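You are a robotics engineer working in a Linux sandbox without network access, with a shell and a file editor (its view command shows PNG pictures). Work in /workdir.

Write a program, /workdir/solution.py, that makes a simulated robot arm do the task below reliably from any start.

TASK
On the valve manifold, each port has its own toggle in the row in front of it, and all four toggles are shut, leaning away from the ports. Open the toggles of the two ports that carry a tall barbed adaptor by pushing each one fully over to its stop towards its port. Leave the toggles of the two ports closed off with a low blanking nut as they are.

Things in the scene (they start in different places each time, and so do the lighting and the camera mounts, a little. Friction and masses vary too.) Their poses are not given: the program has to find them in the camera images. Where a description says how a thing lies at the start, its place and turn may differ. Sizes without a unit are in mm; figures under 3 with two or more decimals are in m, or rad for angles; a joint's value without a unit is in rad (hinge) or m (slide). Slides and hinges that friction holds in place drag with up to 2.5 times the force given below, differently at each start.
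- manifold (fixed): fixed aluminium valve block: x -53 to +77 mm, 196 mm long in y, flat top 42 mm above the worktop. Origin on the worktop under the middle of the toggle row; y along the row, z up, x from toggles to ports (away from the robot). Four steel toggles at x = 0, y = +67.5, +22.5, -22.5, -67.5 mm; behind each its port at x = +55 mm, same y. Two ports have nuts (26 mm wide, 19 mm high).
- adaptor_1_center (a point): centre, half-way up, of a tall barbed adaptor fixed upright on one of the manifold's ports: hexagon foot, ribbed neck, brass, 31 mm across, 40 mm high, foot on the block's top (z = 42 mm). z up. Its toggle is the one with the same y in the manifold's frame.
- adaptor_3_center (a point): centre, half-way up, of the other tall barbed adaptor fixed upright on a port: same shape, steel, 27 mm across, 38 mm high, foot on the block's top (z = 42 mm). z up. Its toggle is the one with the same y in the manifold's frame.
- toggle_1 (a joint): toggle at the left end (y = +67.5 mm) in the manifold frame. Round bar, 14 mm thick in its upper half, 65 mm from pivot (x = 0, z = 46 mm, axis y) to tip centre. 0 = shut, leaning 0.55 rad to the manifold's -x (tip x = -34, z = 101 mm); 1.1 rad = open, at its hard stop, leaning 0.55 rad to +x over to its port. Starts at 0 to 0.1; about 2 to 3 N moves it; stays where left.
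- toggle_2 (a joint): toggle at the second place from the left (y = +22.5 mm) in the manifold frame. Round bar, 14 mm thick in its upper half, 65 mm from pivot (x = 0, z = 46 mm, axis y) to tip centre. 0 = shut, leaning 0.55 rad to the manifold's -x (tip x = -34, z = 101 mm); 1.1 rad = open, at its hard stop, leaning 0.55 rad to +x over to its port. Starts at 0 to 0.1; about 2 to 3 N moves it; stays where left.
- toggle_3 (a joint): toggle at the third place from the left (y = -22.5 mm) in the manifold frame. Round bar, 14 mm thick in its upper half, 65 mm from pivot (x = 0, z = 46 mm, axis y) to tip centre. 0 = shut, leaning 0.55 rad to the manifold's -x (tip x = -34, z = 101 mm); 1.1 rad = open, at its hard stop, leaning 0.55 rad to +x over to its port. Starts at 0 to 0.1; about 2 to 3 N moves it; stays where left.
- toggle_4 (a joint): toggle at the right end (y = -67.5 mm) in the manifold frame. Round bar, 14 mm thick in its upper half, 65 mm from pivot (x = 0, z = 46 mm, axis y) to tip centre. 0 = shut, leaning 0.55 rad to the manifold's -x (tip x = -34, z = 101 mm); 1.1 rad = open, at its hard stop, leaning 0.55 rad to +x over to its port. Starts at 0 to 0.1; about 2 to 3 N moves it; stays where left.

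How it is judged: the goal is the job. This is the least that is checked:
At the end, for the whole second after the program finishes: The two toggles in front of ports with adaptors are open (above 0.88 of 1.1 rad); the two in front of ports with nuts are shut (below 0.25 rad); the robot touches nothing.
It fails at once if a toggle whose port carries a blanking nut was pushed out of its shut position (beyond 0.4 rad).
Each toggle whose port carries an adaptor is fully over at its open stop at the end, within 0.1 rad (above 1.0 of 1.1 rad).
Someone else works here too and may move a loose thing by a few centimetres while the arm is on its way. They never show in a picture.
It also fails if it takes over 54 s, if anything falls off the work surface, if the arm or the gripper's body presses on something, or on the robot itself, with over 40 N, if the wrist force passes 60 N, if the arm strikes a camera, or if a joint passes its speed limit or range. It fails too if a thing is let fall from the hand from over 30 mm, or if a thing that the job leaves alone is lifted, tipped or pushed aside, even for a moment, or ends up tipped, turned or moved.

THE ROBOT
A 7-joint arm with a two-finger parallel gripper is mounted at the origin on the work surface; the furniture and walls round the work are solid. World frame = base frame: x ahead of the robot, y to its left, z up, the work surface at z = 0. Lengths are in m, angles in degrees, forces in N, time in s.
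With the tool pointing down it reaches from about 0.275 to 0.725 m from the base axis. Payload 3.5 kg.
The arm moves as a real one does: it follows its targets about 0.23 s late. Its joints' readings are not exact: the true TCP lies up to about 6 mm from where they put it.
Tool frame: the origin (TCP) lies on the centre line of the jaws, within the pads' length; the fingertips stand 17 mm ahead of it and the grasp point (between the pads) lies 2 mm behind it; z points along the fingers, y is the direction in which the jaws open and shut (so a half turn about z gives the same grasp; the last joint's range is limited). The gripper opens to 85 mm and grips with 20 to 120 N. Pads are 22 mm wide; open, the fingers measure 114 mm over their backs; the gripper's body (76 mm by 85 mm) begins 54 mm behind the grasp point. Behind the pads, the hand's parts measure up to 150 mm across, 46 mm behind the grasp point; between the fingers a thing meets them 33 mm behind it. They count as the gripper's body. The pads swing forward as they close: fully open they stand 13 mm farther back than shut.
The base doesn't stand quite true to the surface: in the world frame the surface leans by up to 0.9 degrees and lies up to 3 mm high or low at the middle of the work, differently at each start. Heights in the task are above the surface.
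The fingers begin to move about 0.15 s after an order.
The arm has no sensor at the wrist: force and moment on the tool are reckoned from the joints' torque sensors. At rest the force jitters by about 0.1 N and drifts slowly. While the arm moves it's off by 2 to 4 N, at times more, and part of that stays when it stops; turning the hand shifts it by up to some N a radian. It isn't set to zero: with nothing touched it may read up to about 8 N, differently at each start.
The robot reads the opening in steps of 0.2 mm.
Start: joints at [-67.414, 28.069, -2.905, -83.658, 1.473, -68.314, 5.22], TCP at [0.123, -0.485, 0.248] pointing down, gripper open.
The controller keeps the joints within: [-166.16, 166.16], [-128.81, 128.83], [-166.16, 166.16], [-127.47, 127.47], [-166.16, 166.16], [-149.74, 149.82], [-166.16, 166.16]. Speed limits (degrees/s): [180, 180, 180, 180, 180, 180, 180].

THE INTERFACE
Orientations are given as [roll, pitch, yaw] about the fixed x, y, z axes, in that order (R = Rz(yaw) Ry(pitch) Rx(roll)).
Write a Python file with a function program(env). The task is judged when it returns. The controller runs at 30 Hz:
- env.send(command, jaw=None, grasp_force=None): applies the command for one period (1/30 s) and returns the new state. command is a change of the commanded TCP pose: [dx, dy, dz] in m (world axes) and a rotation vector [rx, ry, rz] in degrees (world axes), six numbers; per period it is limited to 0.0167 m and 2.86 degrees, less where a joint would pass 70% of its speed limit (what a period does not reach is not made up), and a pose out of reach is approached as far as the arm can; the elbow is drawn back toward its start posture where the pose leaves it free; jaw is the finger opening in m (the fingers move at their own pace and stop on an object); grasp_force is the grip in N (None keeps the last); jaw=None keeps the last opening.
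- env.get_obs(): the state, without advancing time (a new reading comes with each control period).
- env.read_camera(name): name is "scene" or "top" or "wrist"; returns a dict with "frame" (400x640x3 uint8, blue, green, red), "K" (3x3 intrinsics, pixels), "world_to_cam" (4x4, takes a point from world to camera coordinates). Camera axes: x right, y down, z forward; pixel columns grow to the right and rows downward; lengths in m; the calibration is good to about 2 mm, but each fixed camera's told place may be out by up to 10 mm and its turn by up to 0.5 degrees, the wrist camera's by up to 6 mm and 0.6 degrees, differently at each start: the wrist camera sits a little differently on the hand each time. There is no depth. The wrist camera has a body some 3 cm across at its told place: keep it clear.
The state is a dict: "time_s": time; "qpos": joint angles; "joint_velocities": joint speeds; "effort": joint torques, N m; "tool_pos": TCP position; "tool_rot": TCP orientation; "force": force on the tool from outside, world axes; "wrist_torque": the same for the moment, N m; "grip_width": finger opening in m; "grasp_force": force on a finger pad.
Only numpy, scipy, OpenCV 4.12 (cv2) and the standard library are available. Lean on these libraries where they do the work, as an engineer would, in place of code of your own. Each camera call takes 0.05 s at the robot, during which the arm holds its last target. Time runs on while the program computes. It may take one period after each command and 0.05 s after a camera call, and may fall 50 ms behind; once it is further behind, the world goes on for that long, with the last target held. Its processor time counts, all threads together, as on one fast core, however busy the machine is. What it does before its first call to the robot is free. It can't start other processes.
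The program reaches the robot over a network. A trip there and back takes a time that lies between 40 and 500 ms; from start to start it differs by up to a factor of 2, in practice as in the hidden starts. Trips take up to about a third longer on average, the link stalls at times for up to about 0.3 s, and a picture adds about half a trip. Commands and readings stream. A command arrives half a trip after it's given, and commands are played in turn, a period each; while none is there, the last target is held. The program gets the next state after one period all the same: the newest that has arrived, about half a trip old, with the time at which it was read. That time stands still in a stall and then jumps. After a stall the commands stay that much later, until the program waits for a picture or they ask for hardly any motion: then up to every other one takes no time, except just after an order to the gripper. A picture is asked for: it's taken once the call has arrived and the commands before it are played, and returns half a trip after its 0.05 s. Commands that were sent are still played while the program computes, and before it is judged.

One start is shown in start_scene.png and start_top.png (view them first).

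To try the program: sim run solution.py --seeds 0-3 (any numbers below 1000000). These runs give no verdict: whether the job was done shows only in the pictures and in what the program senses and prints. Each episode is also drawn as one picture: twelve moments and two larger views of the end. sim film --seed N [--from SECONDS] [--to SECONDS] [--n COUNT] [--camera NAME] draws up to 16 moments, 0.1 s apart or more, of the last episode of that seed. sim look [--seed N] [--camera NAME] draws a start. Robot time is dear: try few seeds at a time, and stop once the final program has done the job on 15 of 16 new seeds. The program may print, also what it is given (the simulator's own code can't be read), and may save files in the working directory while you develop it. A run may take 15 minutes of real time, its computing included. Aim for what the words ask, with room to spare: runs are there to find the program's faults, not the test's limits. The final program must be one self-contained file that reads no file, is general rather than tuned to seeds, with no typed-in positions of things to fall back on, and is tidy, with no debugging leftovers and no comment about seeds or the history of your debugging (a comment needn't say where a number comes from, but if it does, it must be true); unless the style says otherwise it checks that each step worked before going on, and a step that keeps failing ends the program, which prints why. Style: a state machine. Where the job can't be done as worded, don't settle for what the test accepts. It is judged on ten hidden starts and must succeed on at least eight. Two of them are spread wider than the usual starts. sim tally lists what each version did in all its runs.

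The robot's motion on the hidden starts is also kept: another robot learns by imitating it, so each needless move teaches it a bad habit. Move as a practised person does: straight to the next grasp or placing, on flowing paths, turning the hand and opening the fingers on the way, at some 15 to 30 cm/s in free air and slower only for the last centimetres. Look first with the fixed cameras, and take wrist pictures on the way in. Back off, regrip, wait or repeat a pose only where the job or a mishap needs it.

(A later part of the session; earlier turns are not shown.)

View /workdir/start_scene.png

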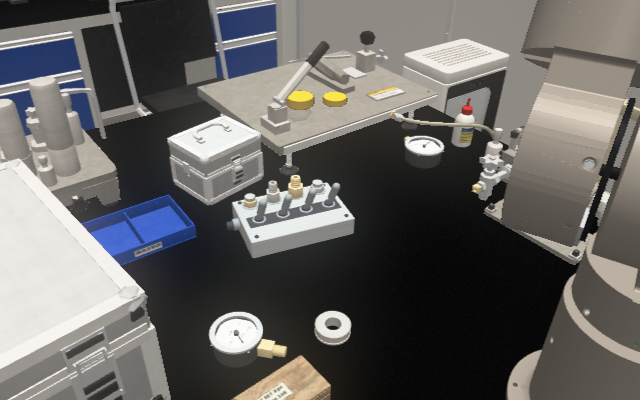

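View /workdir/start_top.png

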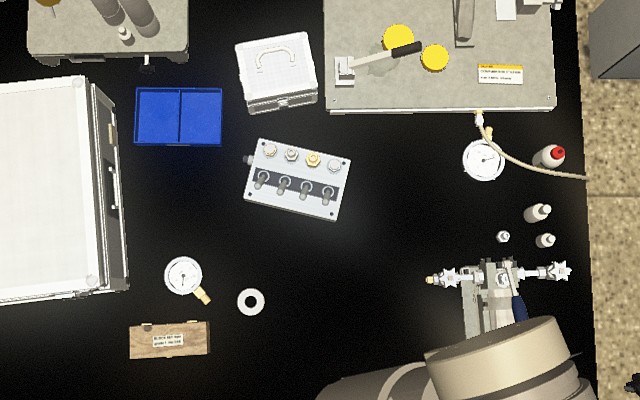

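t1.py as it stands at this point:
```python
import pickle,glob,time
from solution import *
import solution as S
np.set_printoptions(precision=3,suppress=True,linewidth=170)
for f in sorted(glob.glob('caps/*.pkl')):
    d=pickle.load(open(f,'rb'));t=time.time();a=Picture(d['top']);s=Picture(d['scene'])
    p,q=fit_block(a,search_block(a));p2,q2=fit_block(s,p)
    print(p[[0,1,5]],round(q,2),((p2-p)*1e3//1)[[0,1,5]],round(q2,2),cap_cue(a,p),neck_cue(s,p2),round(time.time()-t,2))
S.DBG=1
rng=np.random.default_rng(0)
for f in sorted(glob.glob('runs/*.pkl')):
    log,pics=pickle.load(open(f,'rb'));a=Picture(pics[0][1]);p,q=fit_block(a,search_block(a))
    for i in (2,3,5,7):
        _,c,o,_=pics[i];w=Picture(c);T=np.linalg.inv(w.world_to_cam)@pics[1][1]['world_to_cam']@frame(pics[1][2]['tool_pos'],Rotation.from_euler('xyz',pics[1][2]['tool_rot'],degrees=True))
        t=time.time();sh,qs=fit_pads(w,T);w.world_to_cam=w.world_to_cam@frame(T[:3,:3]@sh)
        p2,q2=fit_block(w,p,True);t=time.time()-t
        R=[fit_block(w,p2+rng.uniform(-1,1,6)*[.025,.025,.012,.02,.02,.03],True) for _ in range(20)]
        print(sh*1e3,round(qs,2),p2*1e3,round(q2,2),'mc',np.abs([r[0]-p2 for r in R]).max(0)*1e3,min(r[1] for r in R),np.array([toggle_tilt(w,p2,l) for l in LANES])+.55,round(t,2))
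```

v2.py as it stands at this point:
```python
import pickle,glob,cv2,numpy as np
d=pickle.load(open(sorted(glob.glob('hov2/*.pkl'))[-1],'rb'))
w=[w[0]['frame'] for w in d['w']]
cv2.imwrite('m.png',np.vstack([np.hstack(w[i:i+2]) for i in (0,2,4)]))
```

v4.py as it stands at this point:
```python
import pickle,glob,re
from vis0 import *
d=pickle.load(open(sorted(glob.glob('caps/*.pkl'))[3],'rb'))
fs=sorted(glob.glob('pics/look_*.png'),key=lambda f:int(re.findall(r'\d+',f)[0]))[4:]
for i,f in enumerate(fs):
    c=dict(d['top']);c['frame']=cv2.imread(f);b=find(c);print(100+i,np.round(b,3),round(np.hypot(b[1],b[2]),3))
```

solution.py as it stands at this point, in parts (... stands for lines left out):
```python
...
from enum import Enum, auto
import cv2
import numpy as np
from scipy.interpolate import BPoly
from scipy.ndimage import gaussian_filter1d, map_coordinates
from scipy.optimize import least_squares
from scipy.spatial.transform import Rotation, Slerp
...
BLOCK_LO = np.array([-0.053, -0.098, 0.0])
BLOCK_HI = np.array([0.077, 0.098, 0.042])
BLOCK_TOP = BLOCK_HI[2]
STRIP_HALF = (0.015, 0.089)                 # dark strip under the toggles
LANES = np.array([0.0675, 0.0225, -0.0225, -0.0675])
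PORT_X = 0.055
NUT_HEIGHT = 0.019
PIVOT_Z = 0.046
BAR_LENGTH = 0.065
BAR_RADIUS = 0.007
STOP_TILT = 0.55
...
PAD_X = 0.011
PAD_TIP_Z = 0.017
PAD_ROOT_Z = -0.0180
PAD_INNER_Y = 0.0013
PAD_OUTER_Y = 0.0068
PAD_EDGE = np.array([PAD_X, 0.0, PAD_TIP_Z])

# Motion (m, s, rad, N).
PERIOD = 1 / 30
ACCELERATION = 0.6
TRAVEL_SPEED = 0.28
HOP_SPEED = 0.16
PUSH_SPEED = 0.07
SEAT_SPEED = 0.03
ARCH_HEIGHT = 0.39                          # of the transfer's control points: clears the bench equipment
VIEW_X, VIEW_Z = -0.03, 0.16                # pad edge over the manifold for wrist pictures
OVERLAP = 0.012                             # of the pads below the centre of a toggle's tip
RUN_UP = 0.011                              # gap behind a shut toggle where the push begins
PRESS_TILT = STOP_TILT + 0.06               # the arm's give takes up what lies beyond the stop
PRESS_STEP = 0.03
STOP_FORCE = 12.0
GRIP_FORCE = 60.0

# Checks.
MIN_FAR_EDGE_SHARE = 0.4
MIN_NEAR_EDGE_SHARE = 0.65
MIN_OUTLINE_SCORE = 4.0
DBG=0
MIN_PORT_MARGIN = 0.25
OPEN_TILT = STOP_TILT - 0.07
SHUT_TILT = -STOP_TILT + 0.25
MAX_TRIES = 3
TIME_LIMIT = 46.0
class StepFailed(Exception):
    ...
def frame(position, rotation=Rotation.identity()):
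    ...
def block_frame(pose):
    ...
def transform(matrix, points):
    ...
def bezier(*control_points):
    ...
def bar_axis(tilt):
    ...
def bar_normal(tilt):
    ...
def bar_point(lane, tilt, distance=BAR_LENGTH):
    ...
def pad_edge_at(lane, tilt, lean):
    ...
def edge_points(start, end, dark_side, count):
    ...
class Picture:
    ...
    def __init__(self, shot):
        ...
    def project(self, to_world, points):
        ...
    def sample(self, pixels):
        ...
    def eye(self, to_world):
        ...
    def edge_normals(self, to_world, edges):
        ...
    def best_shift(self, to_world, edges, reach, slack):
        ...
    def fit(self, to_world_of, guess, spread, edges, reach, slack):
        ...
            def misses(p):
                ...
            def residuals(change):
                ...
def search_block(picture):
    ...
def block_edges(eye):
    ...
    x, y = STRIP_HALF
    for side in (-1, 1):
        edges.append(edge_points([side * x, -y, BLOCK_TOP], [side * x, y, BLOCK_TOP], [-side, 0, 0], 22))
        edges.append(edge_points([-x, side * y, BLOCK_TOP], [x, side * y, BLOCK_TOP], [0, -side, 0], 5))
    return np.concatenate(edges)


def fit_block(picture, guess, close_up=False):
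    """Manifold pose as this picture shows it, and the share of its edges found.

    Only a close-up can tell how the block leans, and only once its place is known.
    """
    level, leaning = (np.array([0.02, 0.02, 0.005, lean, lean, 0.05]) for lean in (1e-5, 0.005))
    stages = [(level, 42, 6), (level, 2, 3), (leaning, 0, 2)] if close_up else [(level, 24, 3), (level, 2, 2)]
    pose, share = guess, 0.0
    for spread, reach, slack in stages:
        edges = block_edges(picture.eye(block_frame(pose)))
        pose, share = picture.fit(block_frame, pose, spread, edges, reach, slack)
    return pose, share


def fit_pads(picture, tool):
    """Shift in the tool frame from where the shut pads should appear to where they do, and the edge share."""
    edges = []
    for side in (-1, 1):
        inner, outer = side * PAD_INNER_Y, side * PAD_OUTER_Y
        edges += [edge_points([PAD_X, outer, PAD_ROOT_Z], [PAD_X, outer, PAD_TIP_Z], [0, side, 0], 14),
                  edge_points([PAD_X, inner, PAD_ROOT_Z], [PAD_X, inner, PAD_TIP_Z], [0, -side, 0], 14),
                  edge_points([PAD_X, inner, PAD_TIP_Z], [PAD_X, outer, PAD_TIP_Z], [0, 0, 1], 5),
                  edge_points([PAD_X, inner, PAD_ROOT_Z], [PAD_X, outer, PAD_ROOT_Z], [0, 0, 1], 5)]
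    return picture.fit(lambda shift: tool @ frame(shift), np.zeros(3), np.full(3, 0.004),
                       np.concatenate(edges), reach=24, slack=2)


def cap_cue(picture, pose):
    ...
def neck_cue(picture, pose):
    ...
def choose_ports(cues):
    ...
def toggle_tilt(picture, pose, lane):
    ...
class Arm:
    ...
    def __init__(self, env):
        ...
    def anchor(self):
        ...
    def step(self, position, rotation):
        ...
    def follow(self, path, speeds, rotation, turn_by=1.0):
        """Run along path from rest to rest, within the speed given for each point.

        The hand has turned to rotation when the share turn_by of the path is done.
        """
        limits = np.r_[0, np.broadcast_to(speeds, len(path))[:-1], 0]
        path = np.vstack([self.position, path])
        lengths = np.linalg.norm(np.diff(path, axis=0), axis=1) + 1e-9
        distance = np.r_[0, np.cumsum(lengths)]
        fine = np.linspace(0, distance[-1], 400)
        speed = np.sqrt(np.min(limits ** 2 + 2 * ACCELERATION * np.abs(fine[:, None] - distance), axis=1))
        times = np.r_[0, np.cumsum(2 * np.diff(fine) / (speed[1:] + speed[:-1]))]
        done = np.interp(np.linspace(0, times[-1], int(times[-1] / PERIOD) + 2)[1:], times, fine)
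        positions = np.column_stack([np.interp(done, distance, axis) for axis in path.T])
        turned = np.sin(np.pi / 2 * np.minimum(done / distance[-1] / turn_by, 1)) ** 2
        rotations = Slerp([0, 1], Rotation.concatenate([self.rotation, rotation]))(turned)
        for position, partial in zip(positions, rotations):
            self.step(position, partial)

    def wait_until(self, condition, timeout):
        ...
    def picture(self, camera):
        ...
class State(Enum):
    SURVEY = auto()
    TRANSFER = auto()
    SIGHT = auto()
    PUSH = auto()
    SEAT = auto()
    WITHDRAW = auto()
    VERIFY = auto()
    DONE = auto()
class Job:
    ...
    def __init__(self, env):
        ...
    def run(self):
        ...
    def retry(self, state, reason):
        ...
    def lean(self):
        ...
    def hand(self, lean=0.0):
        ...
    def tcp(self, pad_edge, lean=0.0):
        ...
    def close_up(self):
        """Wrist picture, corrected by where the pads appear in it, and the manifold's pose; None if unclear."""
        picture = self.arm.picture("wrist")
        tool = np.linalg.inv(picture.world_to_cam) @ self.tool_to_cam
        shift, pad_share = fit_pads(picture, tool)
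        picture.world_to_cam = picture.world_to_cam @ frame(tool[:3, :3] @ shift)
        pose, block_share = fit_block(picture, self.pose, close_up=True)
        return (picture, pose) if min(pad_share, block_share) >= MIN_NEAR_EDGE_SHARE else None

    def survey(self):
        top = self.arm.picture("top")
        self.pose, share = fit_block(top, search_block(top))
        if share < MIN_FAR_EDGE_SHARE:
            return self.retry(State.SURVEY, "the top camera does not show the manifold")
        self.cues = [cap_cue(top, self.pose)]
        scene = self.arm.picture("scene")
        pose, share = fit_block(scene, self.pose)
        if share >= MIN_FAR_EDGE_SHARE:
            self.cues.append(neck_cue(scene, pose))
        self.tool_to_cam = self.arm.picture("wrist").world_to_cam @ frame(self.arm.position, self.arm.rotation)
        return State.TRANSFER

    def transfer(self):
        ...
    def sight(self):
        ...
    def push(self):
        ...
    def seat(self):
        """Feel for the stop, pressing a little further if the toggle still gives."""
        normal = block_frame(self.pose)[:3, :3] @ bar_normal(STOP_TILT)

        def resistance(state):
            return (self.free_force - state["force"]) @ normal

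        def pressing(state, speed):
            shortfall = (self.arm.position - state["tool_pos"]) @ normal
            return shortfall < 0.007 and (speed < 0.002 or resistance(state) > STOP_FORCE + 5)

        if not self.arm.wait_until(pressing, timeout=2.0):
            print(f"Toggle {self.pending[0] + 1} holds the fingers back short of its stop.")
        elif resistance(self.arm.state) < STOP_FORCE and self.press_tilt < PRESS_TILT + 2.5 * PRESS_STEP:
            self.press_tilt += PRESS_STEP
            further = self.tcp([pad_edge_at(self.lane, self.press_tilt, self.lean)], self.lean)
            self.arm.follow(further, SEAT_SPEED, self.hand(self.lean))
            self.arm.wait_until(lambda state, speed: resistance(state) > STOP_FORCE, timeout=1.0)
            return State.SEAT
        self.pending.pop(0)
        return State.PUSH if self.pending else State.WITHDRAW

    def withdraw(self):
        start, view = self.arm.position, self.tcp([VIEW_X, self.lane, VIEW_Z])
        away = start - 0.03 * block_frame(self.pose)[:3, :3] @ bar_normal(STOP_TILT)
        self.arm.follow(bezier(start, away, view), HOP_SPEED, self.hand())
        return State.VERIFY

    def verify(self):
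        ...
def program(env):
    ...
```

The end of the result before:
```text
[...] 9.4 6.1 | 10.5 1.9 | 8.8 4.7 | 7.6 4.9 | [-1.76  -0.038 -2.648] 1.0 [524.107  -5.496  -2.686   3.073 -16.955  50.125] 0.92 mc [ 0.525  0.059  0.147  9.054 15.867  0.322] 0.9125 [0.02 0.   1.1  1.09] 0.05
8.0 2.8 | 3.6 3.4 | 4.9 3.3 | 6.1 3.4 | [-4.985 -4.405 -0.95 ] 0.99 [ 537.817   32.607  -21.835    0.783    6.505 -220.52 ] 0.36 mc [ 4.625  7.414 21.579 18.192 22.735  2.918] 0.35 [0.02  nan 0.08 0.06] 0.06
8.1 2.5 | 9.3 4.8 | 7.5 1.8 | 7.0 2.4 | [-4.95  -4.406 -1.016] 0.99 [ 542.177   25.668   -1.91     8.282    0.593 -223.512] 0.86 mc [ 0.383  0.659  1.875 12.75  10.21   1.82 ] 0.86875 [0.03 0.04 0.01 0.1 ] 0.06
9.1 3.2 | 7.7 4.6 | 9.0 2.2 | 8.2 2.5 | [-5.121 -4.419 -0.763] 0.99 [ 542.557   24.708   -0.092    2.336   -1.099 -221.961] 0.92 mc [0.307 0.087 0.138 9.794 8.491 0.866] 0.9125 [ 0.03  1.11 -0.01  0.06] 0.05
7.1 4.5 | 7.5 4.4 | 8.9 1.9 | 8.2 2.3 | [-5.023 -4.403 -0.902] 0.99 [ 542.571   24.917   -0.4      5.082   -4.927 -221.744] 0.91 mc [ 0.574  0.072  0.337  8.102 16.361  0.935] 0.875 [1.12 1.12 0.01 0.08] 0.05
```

```bash
cd /workdir; python3 - <<'E'
s=open('solution.py').read()
a=s.index("def fit_block");b=s.index("def fit_pads")
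s=s[:a]+'''def fit_block(picture, guess, stages):
    """Manifold pose as this picture shows it, and the share of its edges found."""
    pose, share = guess, 0.0
    for height, lean, reach, slack in stages:
        spread = np.array([0.02, 0.02, height, lean, lean, 0.05])
        edges = block_edges(picture.eye(block_frame(pose)))
        pose, share = picture.fit(block_frame, pose, spread, edges, reach, slack)
    return pose, share


'''+s[b:]
s=s.replace("# Checks.\n","""# Stages of the manifold's edge fit: freedom in height (m) and lean (rad), search reach and slack (pixels).
HELD = 1e-5
TOP_FIT = [(HELD, HELD, 3, 2)]
SCENE_FIT = [(0.005, HELD, 24, 3), (0.005, HELD, 2, 2)]
WRIST_FIT = [(0.005, HELD, 42, 6), (0.005, HELD, 2, 3), (0.005, 0.012, 0, 2)]

# Checks.
""")
s=s.replace("close_up=True","WRIST_FIT").replace("search_block(top))","search_block(top), TOP_FIT)").replace("fit_block(scene, self.pose)","fit_block(scene, self.pose, SCENE_FIT)").replace("SCORE = 4.0","SCORE = 5.0")
open('solution.py','w').write(s)
E
sed -i 's/search_block(a))/search_block(a),TOP_FIT)/g; s/fit_block(s,p)/fit_block(s,p,SCENE_FIT)/; s/,True)/,WRIST_FIT)/g; s/\[.025,.025,.012,.02,.02,.03\]/[.028,.028,.015,.02,.02,.04]/' t1.py; python3 t1.py
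cat > t2.py <<'E'
# kinematic dry run with a lagging arm: clearances of the pad edge
import pickle,glob,sys
from solution import *
class Env:
    def __init__(s): s.c=np.array([.123,-.485,.248]);s.p=s.c.copy();s.R=Rotation.from_euler('xyz',[180,0,-75.7],degrees=True);s.t=0;s.L=[];s.mx=np.zeros(2);s.Rl=s.R
    def get_obs(s): return dict(tool_pos=s.p.copy(),tool_rot=s.R.as_euler('xyz',degrees=True),time_s=s.t,force=np.zeros(3))
    def send(s,c,**k):
        s.c=s.c+c[:3];s.R=Rotation.from_rotvec(c[3:],degrees=True)*s.R;s.p+=(s.c-s.p)*.2;s.t+=PERIOD
        s.Rl=Rotation.from_rotvec((s.R*s.Rl.inv()).as_rotvec()*.2)*s.Rl
        s.mx=np.maximum(s.mx,[np.linalg.norm(c[:3])*30,np.linalg.norm(c[3:])]);s.L.append(s.p+s.Rl.apply(PAD_EDGE));return s.get_obs()
im=np.full((900,1400,3),255,np.uint8)
for k,(x,y,yaw,ports) in enumerate([(.47,-.11,-.3,[3,2]),(.58,-.14,.3,[3,0]),(.4,.2,.3,[1,0]),(.4,0,-.4,[3,0])]):
    e=Env();j=Job(e);j.pose=np.array([x,y,0,0,0,yaw]);j.cues=[np.isin(range(4),ports)*1.]
    j.transfer();L=np.array(e.L);t0=e.t
    H=np.linspace([.25,-.30,.238],[.36,-.295,.18],20)
    print('handle clr',np.linalg.norm(L[:,None]-H,axis=2).min()-.015,'z over',L[np.linalg.norm(L[:,:2]-[.27,-.3],axis=1)<.08,2].min(),'knobs',np.linalg.norm(L-[.352,-.19,.163],axis=1).min(),t0,e.mx)
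    j.arm.wait_until(lambda s,v:v<.007,2);e.L=[];j.pending=list(ports)
    for _ in range(2):
        t=e.t;j.push();print(' push',e.t-t,e.mx);j.arm.wait_until(lambda s,v:v<.002,2);j.pending.pop(0)
    j.withdraw();L=transform(np.linalg.inv(block_frame(j.pose)),e.L)
    px=lambda p:(int(350+700*(k%2)+p[0]*4000),int(430+450*(k//2)-(p[2]-.07)*4000))
    for a in(-.55,.55):cv2.line(im,px(bar_point(0,a,.03)),px(bar_point(0,a)),(200,200,200),56)
    for p in L:cv2.circle(im,px(p),2,(255,0,0) if abs(p[1]-LANES[ports[0]])<.003 else (0,0,255) if abs(p[1]-LANES[ports[1]])<.003 else (0,160,0),-1)
cv2.imwrite('m.png',im)
E
python3 t2.py
```

View /workdir/m.png

```text
[ 0.489 -0.087 -0.345] 0.81 [  5. -22.  10.] 0.67 [0. 1. 1. 0.] [0.    1.    1.    0.081] 0.11
[ 0.546 -0.03  -0.29 ] 0.8 [ 7. -9.  7.] 0.68 [0. 1. 0. 1.] [0. 1. 0. 1.] 0.11
[ 0.529  0.039 -0.22 ] 0.68 [ 28. -24.  13.] 0.61 [1. 1. 0. 0.] [1. 1. 0. 0.] 0.1
[ 0.518 -0.012  0.061] 0.75 [19. -3. -7.] 0.65 [0. 0. 1. 1.] [0. 0. 1. 1.] 0.1
[0.503 0.022 0.175] 0.82 [ 24. -22.   9.] 0.69 [1. 0. 0. 1.] [1. 0. 0. 1.] 0.1
[ 0.479  0.006 -0.082] 0.82 [28. -8. -3.] 0.75 [0. 1. 1. 0.] [0. 1. 1. 0.] 0.1
[ 0.468 -0.104 -0.23 ] 0.72 [ 26. -20.  12.] 0.67 [0. 1. 1. 0.] [0. 1. 1. 1.] 0.1
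[ 0.421  0.167 -0.188] 0.97 [ 7. -6. -8.] 0.62 [1. 0. 0. 1.] [1. 0. 0. 1.] 0.11
[0.45  0.079 0.201] 0.95 [ 20. -13.   2.] 0.7 [0. 0. 1. 1.] [0. 0. 1. 1.] 0.1
[0.48  0.036 0.209] 0.86 [  4. -16.   2.] 0.67 [1. 1. 0. 0.] [1. 1. 0. 0.] 0.1
[ 0.439  0.027 -0.252] 0.95 [ 15. -15.   3.] 0.66 [1. 0. 0. 1.] [1. 0. 0. 1.] 0.1
[0.507 0.039 0.186] 0.7 [ 26. -15.   4.] 0.67 [1. 0. 0. 1.] [1. 0. 0. 1.] 0.11
[ 0.57  -0.096  0.218] 0.95 [ 36. -21. -13.] 0.72 [1. 0. 1. 0.] [1. 0. 1. 0.] 0.11
[ 0.569 -0.133  0.148] 0.68 [29.  4. -2.] 0.68 [0. 1. 0. 1.] [0. 1. 0. 1.] 0.11
[ 0.499 -0.117  0.315] 0.76 [ 17. -30.  -2.] 0.78 [0. 1. 1. 0.] [0. 1. 1. 0.] 0.1
[ 0.585  0.022 -0.015] 0.83 [ 10. -25.  11.] 0.64 [0. 1. 1. 0.] [0. 1. 1. 0.] 0.1
[ 0.569 -0.126  0.031] 0.66 [ 16. -13.  -4.] 0.72 [0. 1. 0. 1.] [0. 1. 0. 1.] 0.1
[ 0.598 -0.    -0.081] 0.98 [  9. -14.  -4.] 0.71 [0. 1. 0. 1.] [0. 1. 0. 1.] 0.1
[0.465 0.187 0.337] 0.75 [17. -3. -4.] 0.64 [1. 0. 0. 1.] [1. 0. 0. 1.] 0.1
[ 0.472  0.145 -0.282] 0.82 [ 10. -14.   8.] 0.63 [0. 0. 1. 1.] [0. 0. 1. 1.] 0.11
8.8 3.2 | 9.3 2.4 | 9.6 1.8 | 9.6 3.5 | [-1.893 -0.034 -2.465] 1.0 [524.503  -5.563  -1.905   5.524 -22.07   49.003] 0.87 mc [0.249 0.048 0.123 2.148 6.999 0.115] 0.8625 [0.04 0.03 0.08 0.05] 0.04
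8.3 2.9 | 8.8 2.3 | 9.9 1.9 | 10.7 5.1 | [-1.747 -0.038 -2.685] 1.0 [524.425  -5.582  -2.468   8.391 -25.744  49.68 ] 0.87 mc [0.27  0.05  0.128 2.406 7.736 0.206] 0.85625 [0.05 0.04 0.08 0.04] 0.04
9.0 2.5 | 9.8 2.4 | 10.8 1.9 | 9.3 4.7 | [-1.748 -0.035 -2.686] 1.0 [524.554  -5.837  -2.26    3.849 -28.056  50.054] 0.88 mc [0.278 0.044 0.074 1.995 8.067 0.199] 0.8625 [0.04 0.03 0.08 1.11] 0.04
9.3 5.9 | 10.4 2.0 | 8.9 4.8 | 7.6 4.9 | [-1.76  -0.038 -2.648] 1.0 [524.411  -5.481  -2.733   3.739 -26.449  50.278] 0.91 mc [0.207 0.022 0.054 2.569 6.165 0.336] 0.9125 [0.03 0.02 1.11 1.1 ] 0.04
7.6 2.6 | 8.3 4.4 | 8.6 2.0 | 8.5 4.6 | [-4.985 -4.405 -0.95 ] 0.99 [ 542.292   25.219   -0.454    5.472    0.65  -223.036] 0.88 mc [0.093 0.049 0.072 4.064 2.972 0.088] 0.88125 [0.05 0.05 0.   0.06] 0.04
7.4 2.6 | 8.3 3.6 | 9.4 1.9 | 9.4 2.2 | [-4.95  -4.406 -1.016] 0.99 [ 542.355   25.105   -0.452   10.333   -3.195 -222.565] 0.88 mc [0.304 0.826 1.696 7.707 7.283 1.582] 0.85625 [0.06 0.05 0.   0.06] 0.04
8.9 2.8 | 7.5 4.7 | 9.3 2.3 | 8.5 2.4 | [-5.121 -4.419 -0.763] 0.99 [ 542.577   24.724   -0.06     4.397   -1.75  -222.058] 0.92 mc [0.09  0.032 0.047 3.847 2.562 0.299] 0.9125 [ 0.04  1.11 -0.01  0.06] 0.04
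6.2 4.5 | 7.4 4.3 | 9.4 1.9 | 8.7 2.6 | [-5.023 -4.403 -0.902] 0.99 [ 542.782   24.926   -0.271    8.581  -10.744 -222.01 ] 0.91 mc [0.236 0.035 0.11  2.348 7.402 0.324] 0.9 [1.13 1.12 0.01 0.07] 0.05
handle clr 0.08051999227595932 z over 0.3018594469908434 knobs 0.06740960777536582 2.4000000000000012 [0.28275573 1.77152091]
 push 2.3666666666666583 [0.28275573 1.91237946]
 push 2.8666666666666574 [0.28275573 1.91237946]
Traceback (most recent call last):
  File "/workdir/t2.py", line 16, in <module>
    print('handle clr',np.linalg.norm(L[:,None]-H,axis=2).min()-.015,'z over',L[np.linalg.norm(L[:,:2]-[.27,-.3],axis=1)<.08,2].min(),'knobs',np.linalg.norm(L-[.352,-.19,.163],axis=1).min(),t0,e.mx)
                                                                              ~~~~~~~~~~~~~~~~~~~~~~~~~~~~~~~~~~~~~~~~~~~~~~~~~~~~~^^
ValueError: zero-size array to reduction operation minimum which has no identity
```

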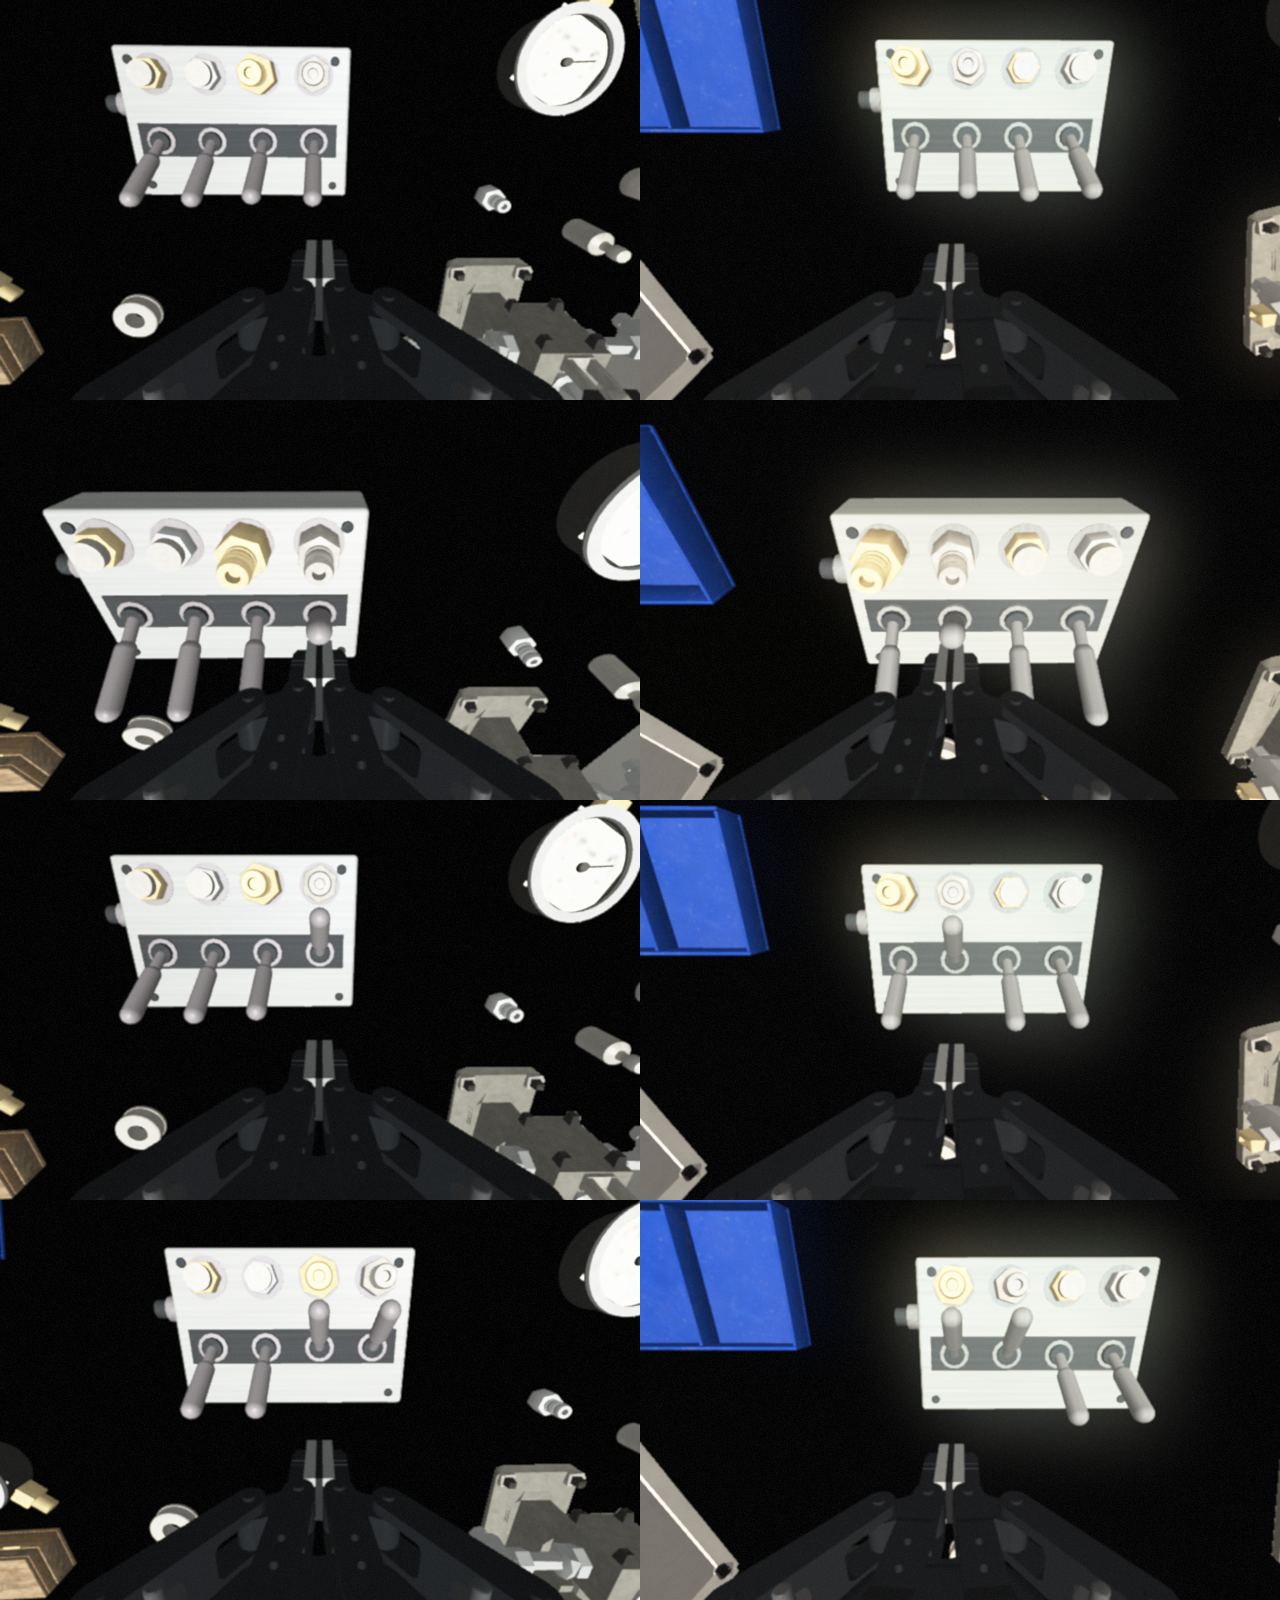

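```bash
cd /workdir; sed -i 's/<.08,2\].min()/<.15,2].min()/' t2.py; python3 t2.py
```

View /workdir/m.png

```text
handle clr 0.08051999227595932 z over 0.25284025173608277 knobs 0.06740960777536582 2.4000000000000012 [0.28275573 1.77152091]
 push 2.3666666666666583 [0.28275573 1.91237946]
 push 2.8666666666666574 [0.28275573 1.91237946]
handle clr 0.11954296660427215 z over 0.30477205692326587 knobs 0.19314902536998002 2.6333333333333337 [0.28461193 2.50962371]
 push 2.299999999999992 [0.28461193 2.50962371]
 push 3.1999999999999895 [0.28461193 2.50962371]
handle clr 0.08222705381663763 z over 0.29142702638809287 knobs 0.20045230764248523 3.299999999999998 [0.28969667 1.92863442]
 push 2.3666666666666583 [0.28969667 1.92863442]
 push 2.8666666666666574 [0.28969667 1.92863442]
handle clr 0.07745719499838878 z over 0.2893025739189516 knobs 0.12372733119428478 2.5666666666666673 [0.28294729 1.47174231]
 push 2.3666666666666583 [0.28294729 1.91237946]
 push 3.2333333333333227 [0.28294729 1.91237946]
```

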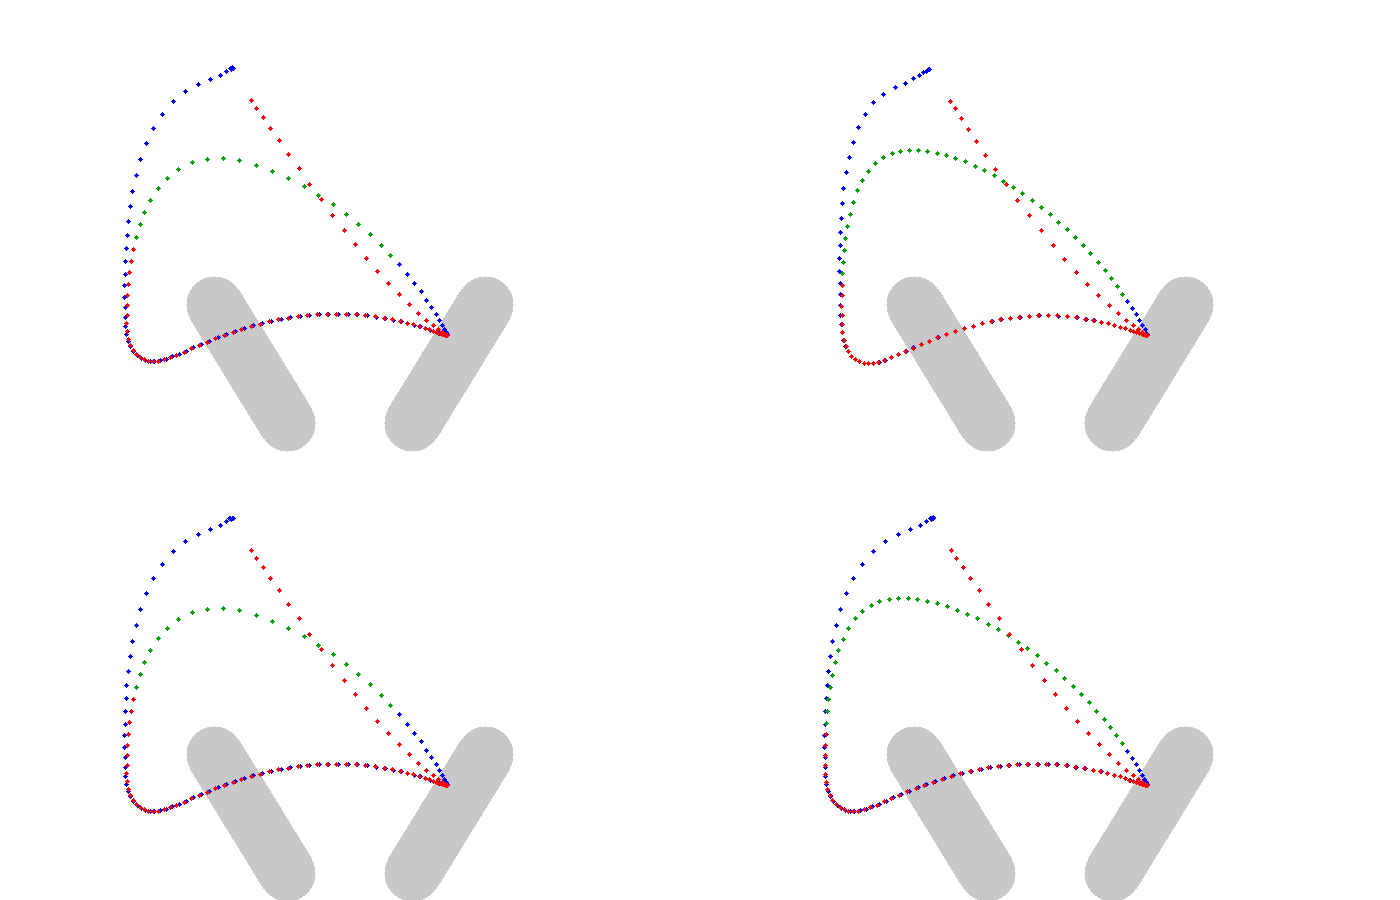

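```bash
cd /workdir; python3 - <<'E'
s=open('solution.py').read()
s=s.replace("DBG=0\n","");s='\n'.join(l for l in s.split('\n') if 'DBG' not in l)
s=s.replace("RUN_UP = 0.011","RUN_UP = 0.009").replace("SEAT_SPEED = 0.03\n","SEAT_SPEED = 0.03\nTURN_RATE = 1.2\n")
s=s.replace('''        times = np.r_[0, np.cumsum(2 *''','''        turn = (rotation * self.rotation.inv()).magnitude() + 1e-9
        speed = np.minimum(speed, TURN_RATE * turn_by * distance[-1] / (np.pi / 2 * turn))
        times = np.r_[0, np.cumsum(2 *''')
a=s.index("        if not self.arm.wait_until(pressing");b=s.index("    def withdraw")
s=s[:a]+'''        arrived = self.arm.wait_until(pressing, timeout=2.0)
        if arrived and resistance(self.arm.state) >= STOP_FORCE:
            self.pending.pop(0)
            return State.PUSH if self.pending else State.WITHDRAW
        if not arrived or self.press_tilt >= MAX_PRESS_TILT:
            print(f"The stop of toggle {self.pending[0] + 1} was not felt where expected; looking again.")
            return State.WITHDRAW
        self.press_tilt += PRESS_STEP
        further = self.tcp([pad_edge_at(self.lane, self.press_tilt, self.lean)], self.lean)
        self.arm.follow(further, SEAT_SPEED, self.hand(self.lean))
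        self.arm.wait_until(lambda state, speed: resistance(state) >= STOP_FORCE, timeout=1.0)
        return State.SEAT

'''+s[b:]
s=s.replace("PRESS_STEP = 0.03\n","PRESS_STEP = 0.03\nMAX_PRESS_TILT = STOP_TILT + 0.14\n")
open('solution.py','w').write(s)
E
cat >> harness.py <<'E'
def _wrap(n):
    f=getattr(Job,n)
    def g(s):
        r=f(s);x=''
        if n in('survey','sight','verify'): x=(s.pose*1e3).round(1),np.round(s.cues[-1],2)
        if n=='seat':
            N=block_frame(s.pose)[:3,:3]@bar_normal(STOP_TILT);x=round((s.free_force-s.arm.state['force'])@N,1),round((s.arm.position-s.arm.state['tool_pos'])@N*1e3,1),round(s.press_tilt,2),round(s.lean,2)
        if x: print(n,round(s.arm.state['time_s'],2),*x)
        return r
    setattr(Job,n,g)
for _n in('survey','sight','seat','verify'):_wrap(_n)
_fp=fit_pads
def fit_pads(*a):
    r=_fp(*a);print(' pads',(r[0]*1e3).round(1),round(r[1],2));return r
E
rm -rf runs; cat solution.py harness.py > exp.py; sim run exp.py --seeds 6,7,114,123
```

```text
seed 6: ran (12.71 s, 0.16 s of it while the program computed)
  peaks (forces smoothed over 0.04 s; joint_speed as a share of its limit): {'wrist_N': 17.69, 'joint_speed': 0.24}
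  printed:
    survey 0.47 [479.    6.   -0.    0.   -0.  -81.5] [0. 1. 1. 0.]
     pads [-2.6  1.7 -4.2] 1.0
    sight 4.23 [485.5   7.2   3.7   0.4  -1.8 -93.8] [0. 1. 1. 0.]
    seat 6.97 17.1 2.4 0.61 0.23
    seat 10.19 16.6 2.5 0.61 0.23
     pads [-2.5  1.7 -4.3] 0.99
    Toggle angles seen (rad): [0.02 1.11 1.11 0.06]
    Opened toggles [2, 3]
    verify 11.29 [485.4   7.4   3.1  10.5  -0.4 -92.7] [0. 1. 1. 0.]
    runs/1799222246987607413.pkl
seed 7: ran (14.23 s, 0.22 s of it while the program computed)
  peaks (forces smoothed over 0.04 s; joint_speed as a share of its limit): {'wrist_N': 19.98, 'joint_speed': 0.22}
  printed:
    survey 0.5 [ 421.5  166.8   -0.     0.    -0.  -187.7] [1. 0. 0. 1.]
     pads [-2.1 -1.9 -1.9] 0.87
    sight 4.31 [ 427.7  167.9    2.6   11.7  -16.8 -194. ] [1. 0. 0. 1.]
    seat 7.37 12.1 2.7 0.64 0.25
    seat 7.47 15.7 2.5 0.64 0.25
    seat 11.64 15.6 2.7 0.64 0.25
    seat 11.72 15.7 2.7 0.64 0.25
     pads [-2.9 -2.  -0.8] 0.99
    Toggle angles seen (rad): [1.13 0.02 0.02 1.12]
    Opened toggles [1, 4]
    verify 12.81 [ 429.3  168.2    3.2   20.7  -24.9 -193.8] [1. 0. 0. 1.]
    runs/1799222247519239643.pkl
seed 114: ran (12.04 s, 0.22 s of it while the program computed)
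  peaks (forces smoothed over 0.04 s; joint_speed as a share of its limit): {'wrist_N': 23.05, 'joint_speed': 0.17}
  printed:
    survey 0.48 [ 569.5 -133.2   -0.    -0.    -0.   147.7] [0. 1. 0. 1.]
     pads [-4.3 -0.2  2.9] 0.99
    sight 3.77 [ 586.  -124.4    1.5   -9.8  -19.5  137.3] [0.   1.   0.   0.83]
    seat 6.33 19.6 2.8 0.61 0.0
    seat 9.63 17.9 2.6 0.61 0.0
     pads [-4.4 -0.2  3. ] 1.0
    Toggle angles seen (rad): [0.04 1.11 0.01 1.1 ]
    Opened toggles [2, 4]
    verify 10.62 [ 586.3 -123.7    1.2   -8.9  -27.7  138.4] [0.   1.   0.   0.83]
    runs/1799222245227892784.pkl
seed 123: ran (11.91 s, 0.21 s of it while the program computed)
  peaks (forces smoothed over 0.04 s; joint_speed as a share of its limit): {'wrist_N': 20.8, 'joint_speed': 0.25}
  printed:
    survey 0.44 [ 489.1  -82.4   -0.     0.    -0.  -156.7] [0. 0. 1. 1.]
     pads [-2.7 -1.  -3.2] 0.97
    sight 3.58 [ 487.5  -95.1    1.5   -0.2  -13.1 -165.7] [0.   0.   1.   0.68]
    seat 6.22 17.6 2.8 0.61 0.22
    seat 9.52 17.0 2.9 0.61 0.22
     pads [-2.8 -1.  -3. ] 0.97
    Toggle angles seen (rad): [0.05 0.08 1.11 1.07]
    Opened toggles [3, 4]
    verify 10.5 [ 487.4  -94.9    1.2    3.   -11.1 -164.3] [0.   0.   1.   0.68]
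    runs/1799222245535606184.pkl
seed 6 drawn, picture: /workdir/pics/film_29_6.png
seed 7 drawn, picture: /workdir/pics/film_29_7.png
seed 114 drawn, picture: /workdir/pics/film_29_114.png
seed 123 drawn, picture: /workdir/pics/film_29_123.png
4 run
```

View /workdir/pics/film_29_123.png

```bash
cd /workdir; cat > v9.py <<'E'
import pickle,glob,sys,cv2,numpy as np
fs=sys.argv[1:] or sorted(glob.glob('runs/*.pkl'))
rows=[]
for f in fs:
    log,pics=pickle.load(open(f,'rb'));rows.append(np.hstack([pics[3][1]['frame'],pics[-1][1]['frame']]))
cv2.imwrite('m.png',np.vstack(rows))
E
python3 v9.py
```

View /workdir/m.png

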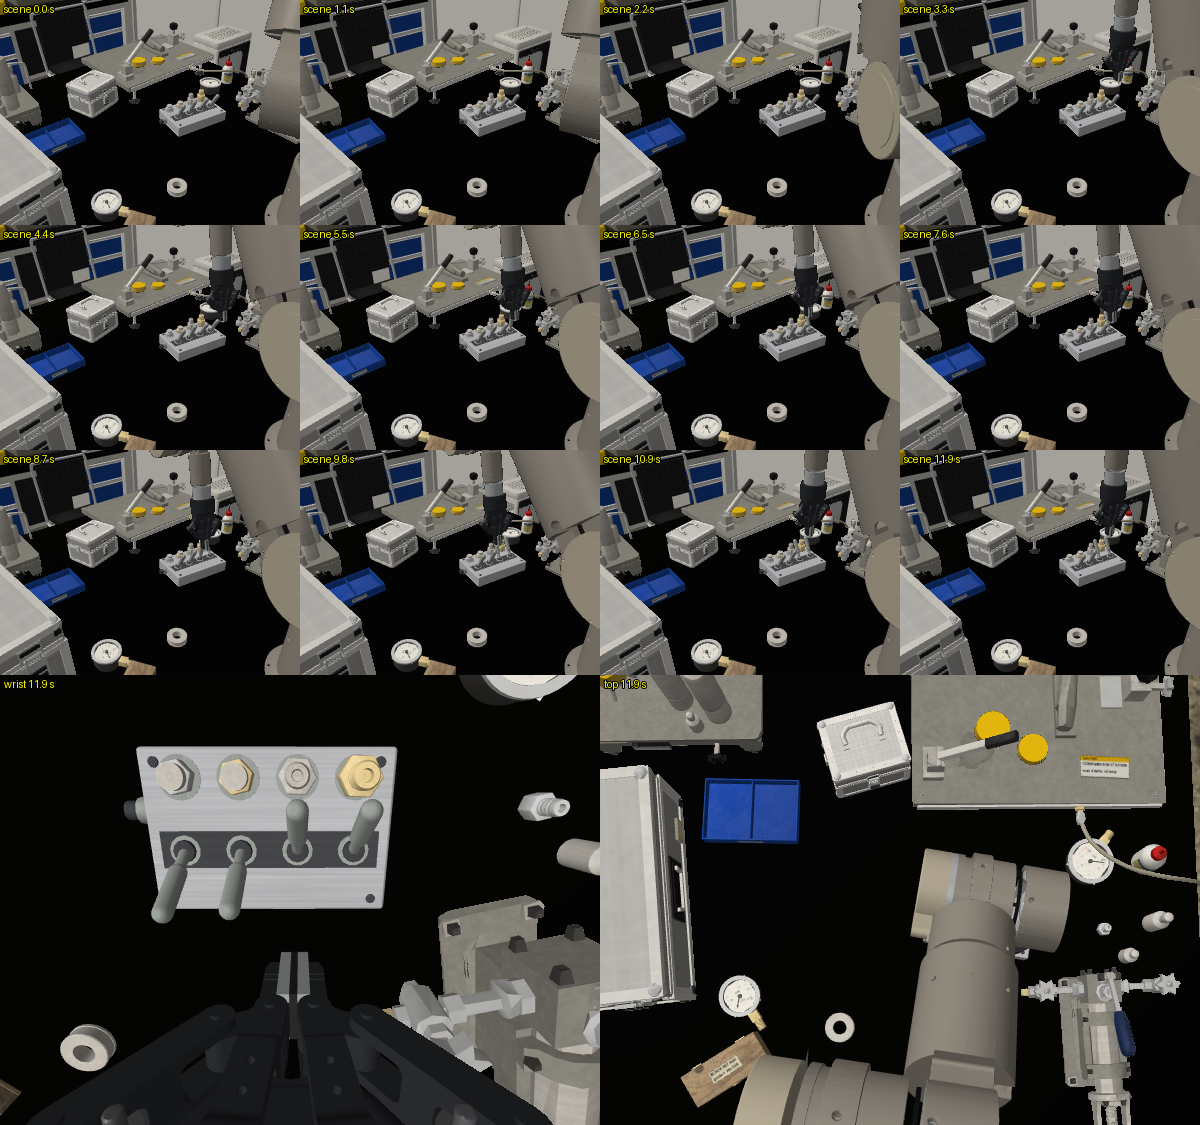

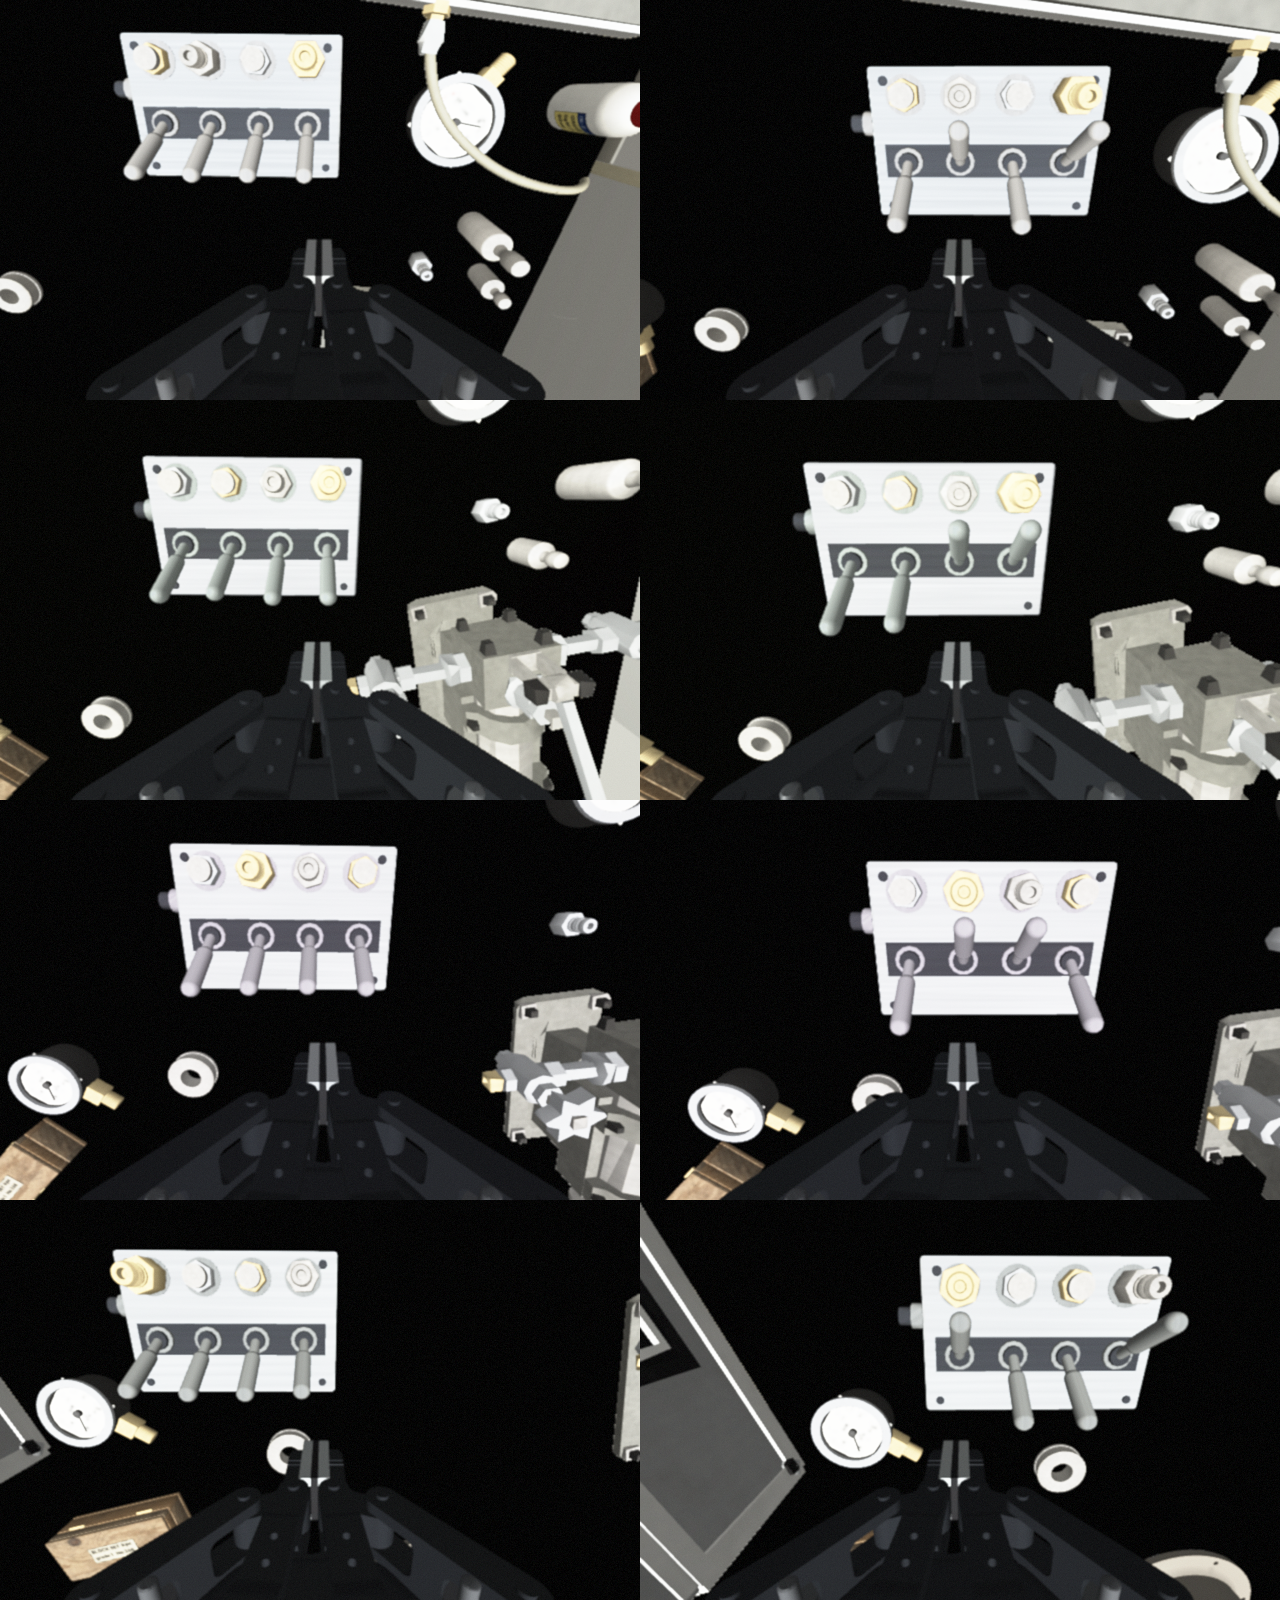

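```bash
cd /workdir; cat > t3.py <<'E'
import pickle,glob
from solution import *
np.set_printoptions(precision=1,suppress=True,linewidth=170)
rng=np.random.default_rng(1)
bgs=[pickle.load(open(f,'rb')) for f in glob.glob('hov2/*.pkl')][0]['w']
for f in sorted(glob.glob('runs/*.pkl')):
    log,pics=pickle.load(open(f,'rb'));c=pics[-1][1];o=pics[2][2]
    w=Picture(c);T=np.linalg.inv(w.world_to_cam)@pics[2][1]['world_to_cam']@frame(o['tool_pos'],Rotation.from_euler('xyz',o['tool_rot'],degrees=True))
    sh,q=fit_pads(w,T);g=w.gray.copy()
    P=lambda y,z:w.project(T@frame(sh),[PAD_X,y,z])
    m=np.zeros(g.shape,np.uint8)
    pts=np.array([P(-.0068,.017),P(.0068,.017),P(.0068,.007),P(.0135,.006),P(.0135,-.02),[520,400],[120,400],P(-.0135,-.02),P(-.0135,.006),P(-.0068,.007)])
    cv2.fillPoly(m,[np.rint(pts*16).astype(np.int32)],255,cv2.LINE_AA,4);m=cv2.GaussianBlur(m/255.,(0,0),.5)
    E=[];Q=[]
    for k in range(60):
        b=Picture(bgs[rng.choice([1,2,4,5])][0]).gray
        ys,xs=np.nonzero(b[:230]>120);i=rng.integers(len(ys));b=np.roll(b,(250-ys[i],320-xs[i]),(0,1))
        w.gray=(g*m+b*(1-m)).astype(np.float32);s,qq=fit_pads(w,T);d=(s-sh)*1e3;E.append([.89*d[0]+.45*d[2],d[1],-.45*d[0]+.89*d[2]]);Q.append(qq)
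    print(sh*1e3,round(q,2),'p90',np.percentile(np.abs(E),90,axis=0),'max',np.abs(E).max(0),'share',np.percentile(Q,[0,10,50])*100)
E
python3 t3.py
mkdir -p scan; for s in $(seq 200 299); do p=$(sim look --seed $s --camera top | sed 's/picture: //'); mv $p scan/$s.png; done
cat > v4.py <<'E'
import pickle,glob
from solution import *
d=pickle.load(open(sorted(glob.glob('caps/*.pkl'))[3],'rb'));ref=d['top']['frame'];t=ref[245:310,435:590];R=[]
for f in sorted(glob.glob('scan/*.png')):
    im=cv2.imread(f);_,s,_,l=cv2.minMaxLoc(cv2.matchTemplate(im,t,cv2.TM_CCOEFF_NORMED))
    c=dict(d['top']);c['frame']=np.roll(im,(245-l[1],435-l[0]),(0,1));a=Picture(c);p,q=fit_block(a,search_block(a),TOP_FIT);cue=cap_cue(a,p)
    k=transform(np.linalg.inv(block_frame(p)),[.352,-.19,0]);R.append((np.hypot(k[0]+.06,k[1]+.0675),f,p[[0,1,5]].round(3),round(q,2),cue.round(1),choose_ports([cue])[1]))
R.sort(key=lambda r:r[0])
for r in R[:10]:print(*r)
print('far');[print(*r) for r in sorted(R,key=lambda r:-r[2][0])[:3]];print('left');[print(*r) for r in sorted(R,key=lambda r:-r[2][1])[:3]];print('near');[print(*r) for r in sorted(R,key=lambda r:r[2][0])[:3]]
print(min(r[3] for r in R),min(r[5] for r in R))
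E
python3 v4.py
```

```text
[-4.4 -0.2  3. ] 1.0 p90 [0.4 0.  2.8] max [1.2 0.1 6.3] share [76.3 78.9 85.5]
[-2.8 -1.1 -3. ] 0.97 p90 [0.5 0.1 3. ] max [0.5 0.1 3. ] share [90.8 93.4 97.4]
[-2.5  1.7 -4.3] 0.99 p90 [0.6 0.  3.3] max [0.6 0.1 3.4] share [80.3 85.5 93.4]
[-2.9 -2.  -0.8] 1.0 p90 [0.4 0.1 2.7] max [0.4 0.1 2.8] share [86.8 88.2 92.1]
0.03719397514555404 scan/212.png [ 0.456 -0.117 -0.17 ] 0.59 [0. 1. 0. 1.] 1.0
0.04535921894817589 scan/205.png [ 0.445 -0.092 -0.112] 0.97 [0. 1. 0. 1.] 1.0
0.06377340379453333 scan/272.png [ 0.469 -0.154 -0.015] 0.93 [1. 0. 1. 0.] 1.0
0.06436612183833812 scan/271.png [ 0.452 -0.073 -0.029] 0.79 [1. 1. 0. 0.] 1.0
0.06576841143875421 scan/201.png [ 0.475 -0.096 -0.291] 0.61 [1. 0. 1. 0.] 1.0
0.06776854041211114 scan/254.png [ 0.433 -0.076 -0.308] 0.96 [1. 1. 0. 0.] 1.0
0.0768072332014616 scan/224.png [ 0.443 -0.066 -0.276] 0.92 [1. 1. 0. 0.] 1.0
0.07719932125423967 scan/236.png [ 0.442 -0.05   0.225] 0.87 [1. 0. 1. 0.] 1.0
0.07774037063357289 scan/281.png [ 0.479 -0.113  0.154] 0.67 [1. 0. 0. 1.] 1.0
0.0823990376716717 scan/258.png [ 0.476 -0.074  0.071] 0.95 [0.  1.  0.6 0. ] 0.5974731465508993
far
0.2551105124353971 scan/226.png [ 0.597  0.053 -0.004] 0.91 [0. 1. 0. 1.] 1.0
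0.2712706560812452 scan/287.png [0.597 0.074 0.107] 0.97 [0.  0.  1.  0.6] 0.5631051225027182
0.3374589432239743 scan/290.png [ 0.596  0.153 -0.233] 0.78 [1. 1. 0. 0.] 1.0
left
0.3111619253421266 scan/273.png [0.506 0.18  0.231] 0.75 [0. 1. 1. 0.] 1.0
0.29670559762690474 scan/278.png [0.452 0.176 0.091] 0.83 [0. 1. 1. 0.] 1.0
0.3374589432239743 scan/290.png [ 0.596  0.153 -0.233] 0.78 [1. 1. 0. 0.] 1.0
near
0.20925817575096212 scan/299.png [0.413 0.098 0.236] 0.95 [0. 1. 1. 0.] 1.0
0.15514864013845264 scan/238.png [0.432 0.033 0.031] 0.93 [1. 0. 0. 1.] 1.0
0.1844505696146136 scan/246.png [0.432 0.065 0.092] 0.95 [1. 1. 0. 0.] 1.0
0.59 0.5631051225027182
```

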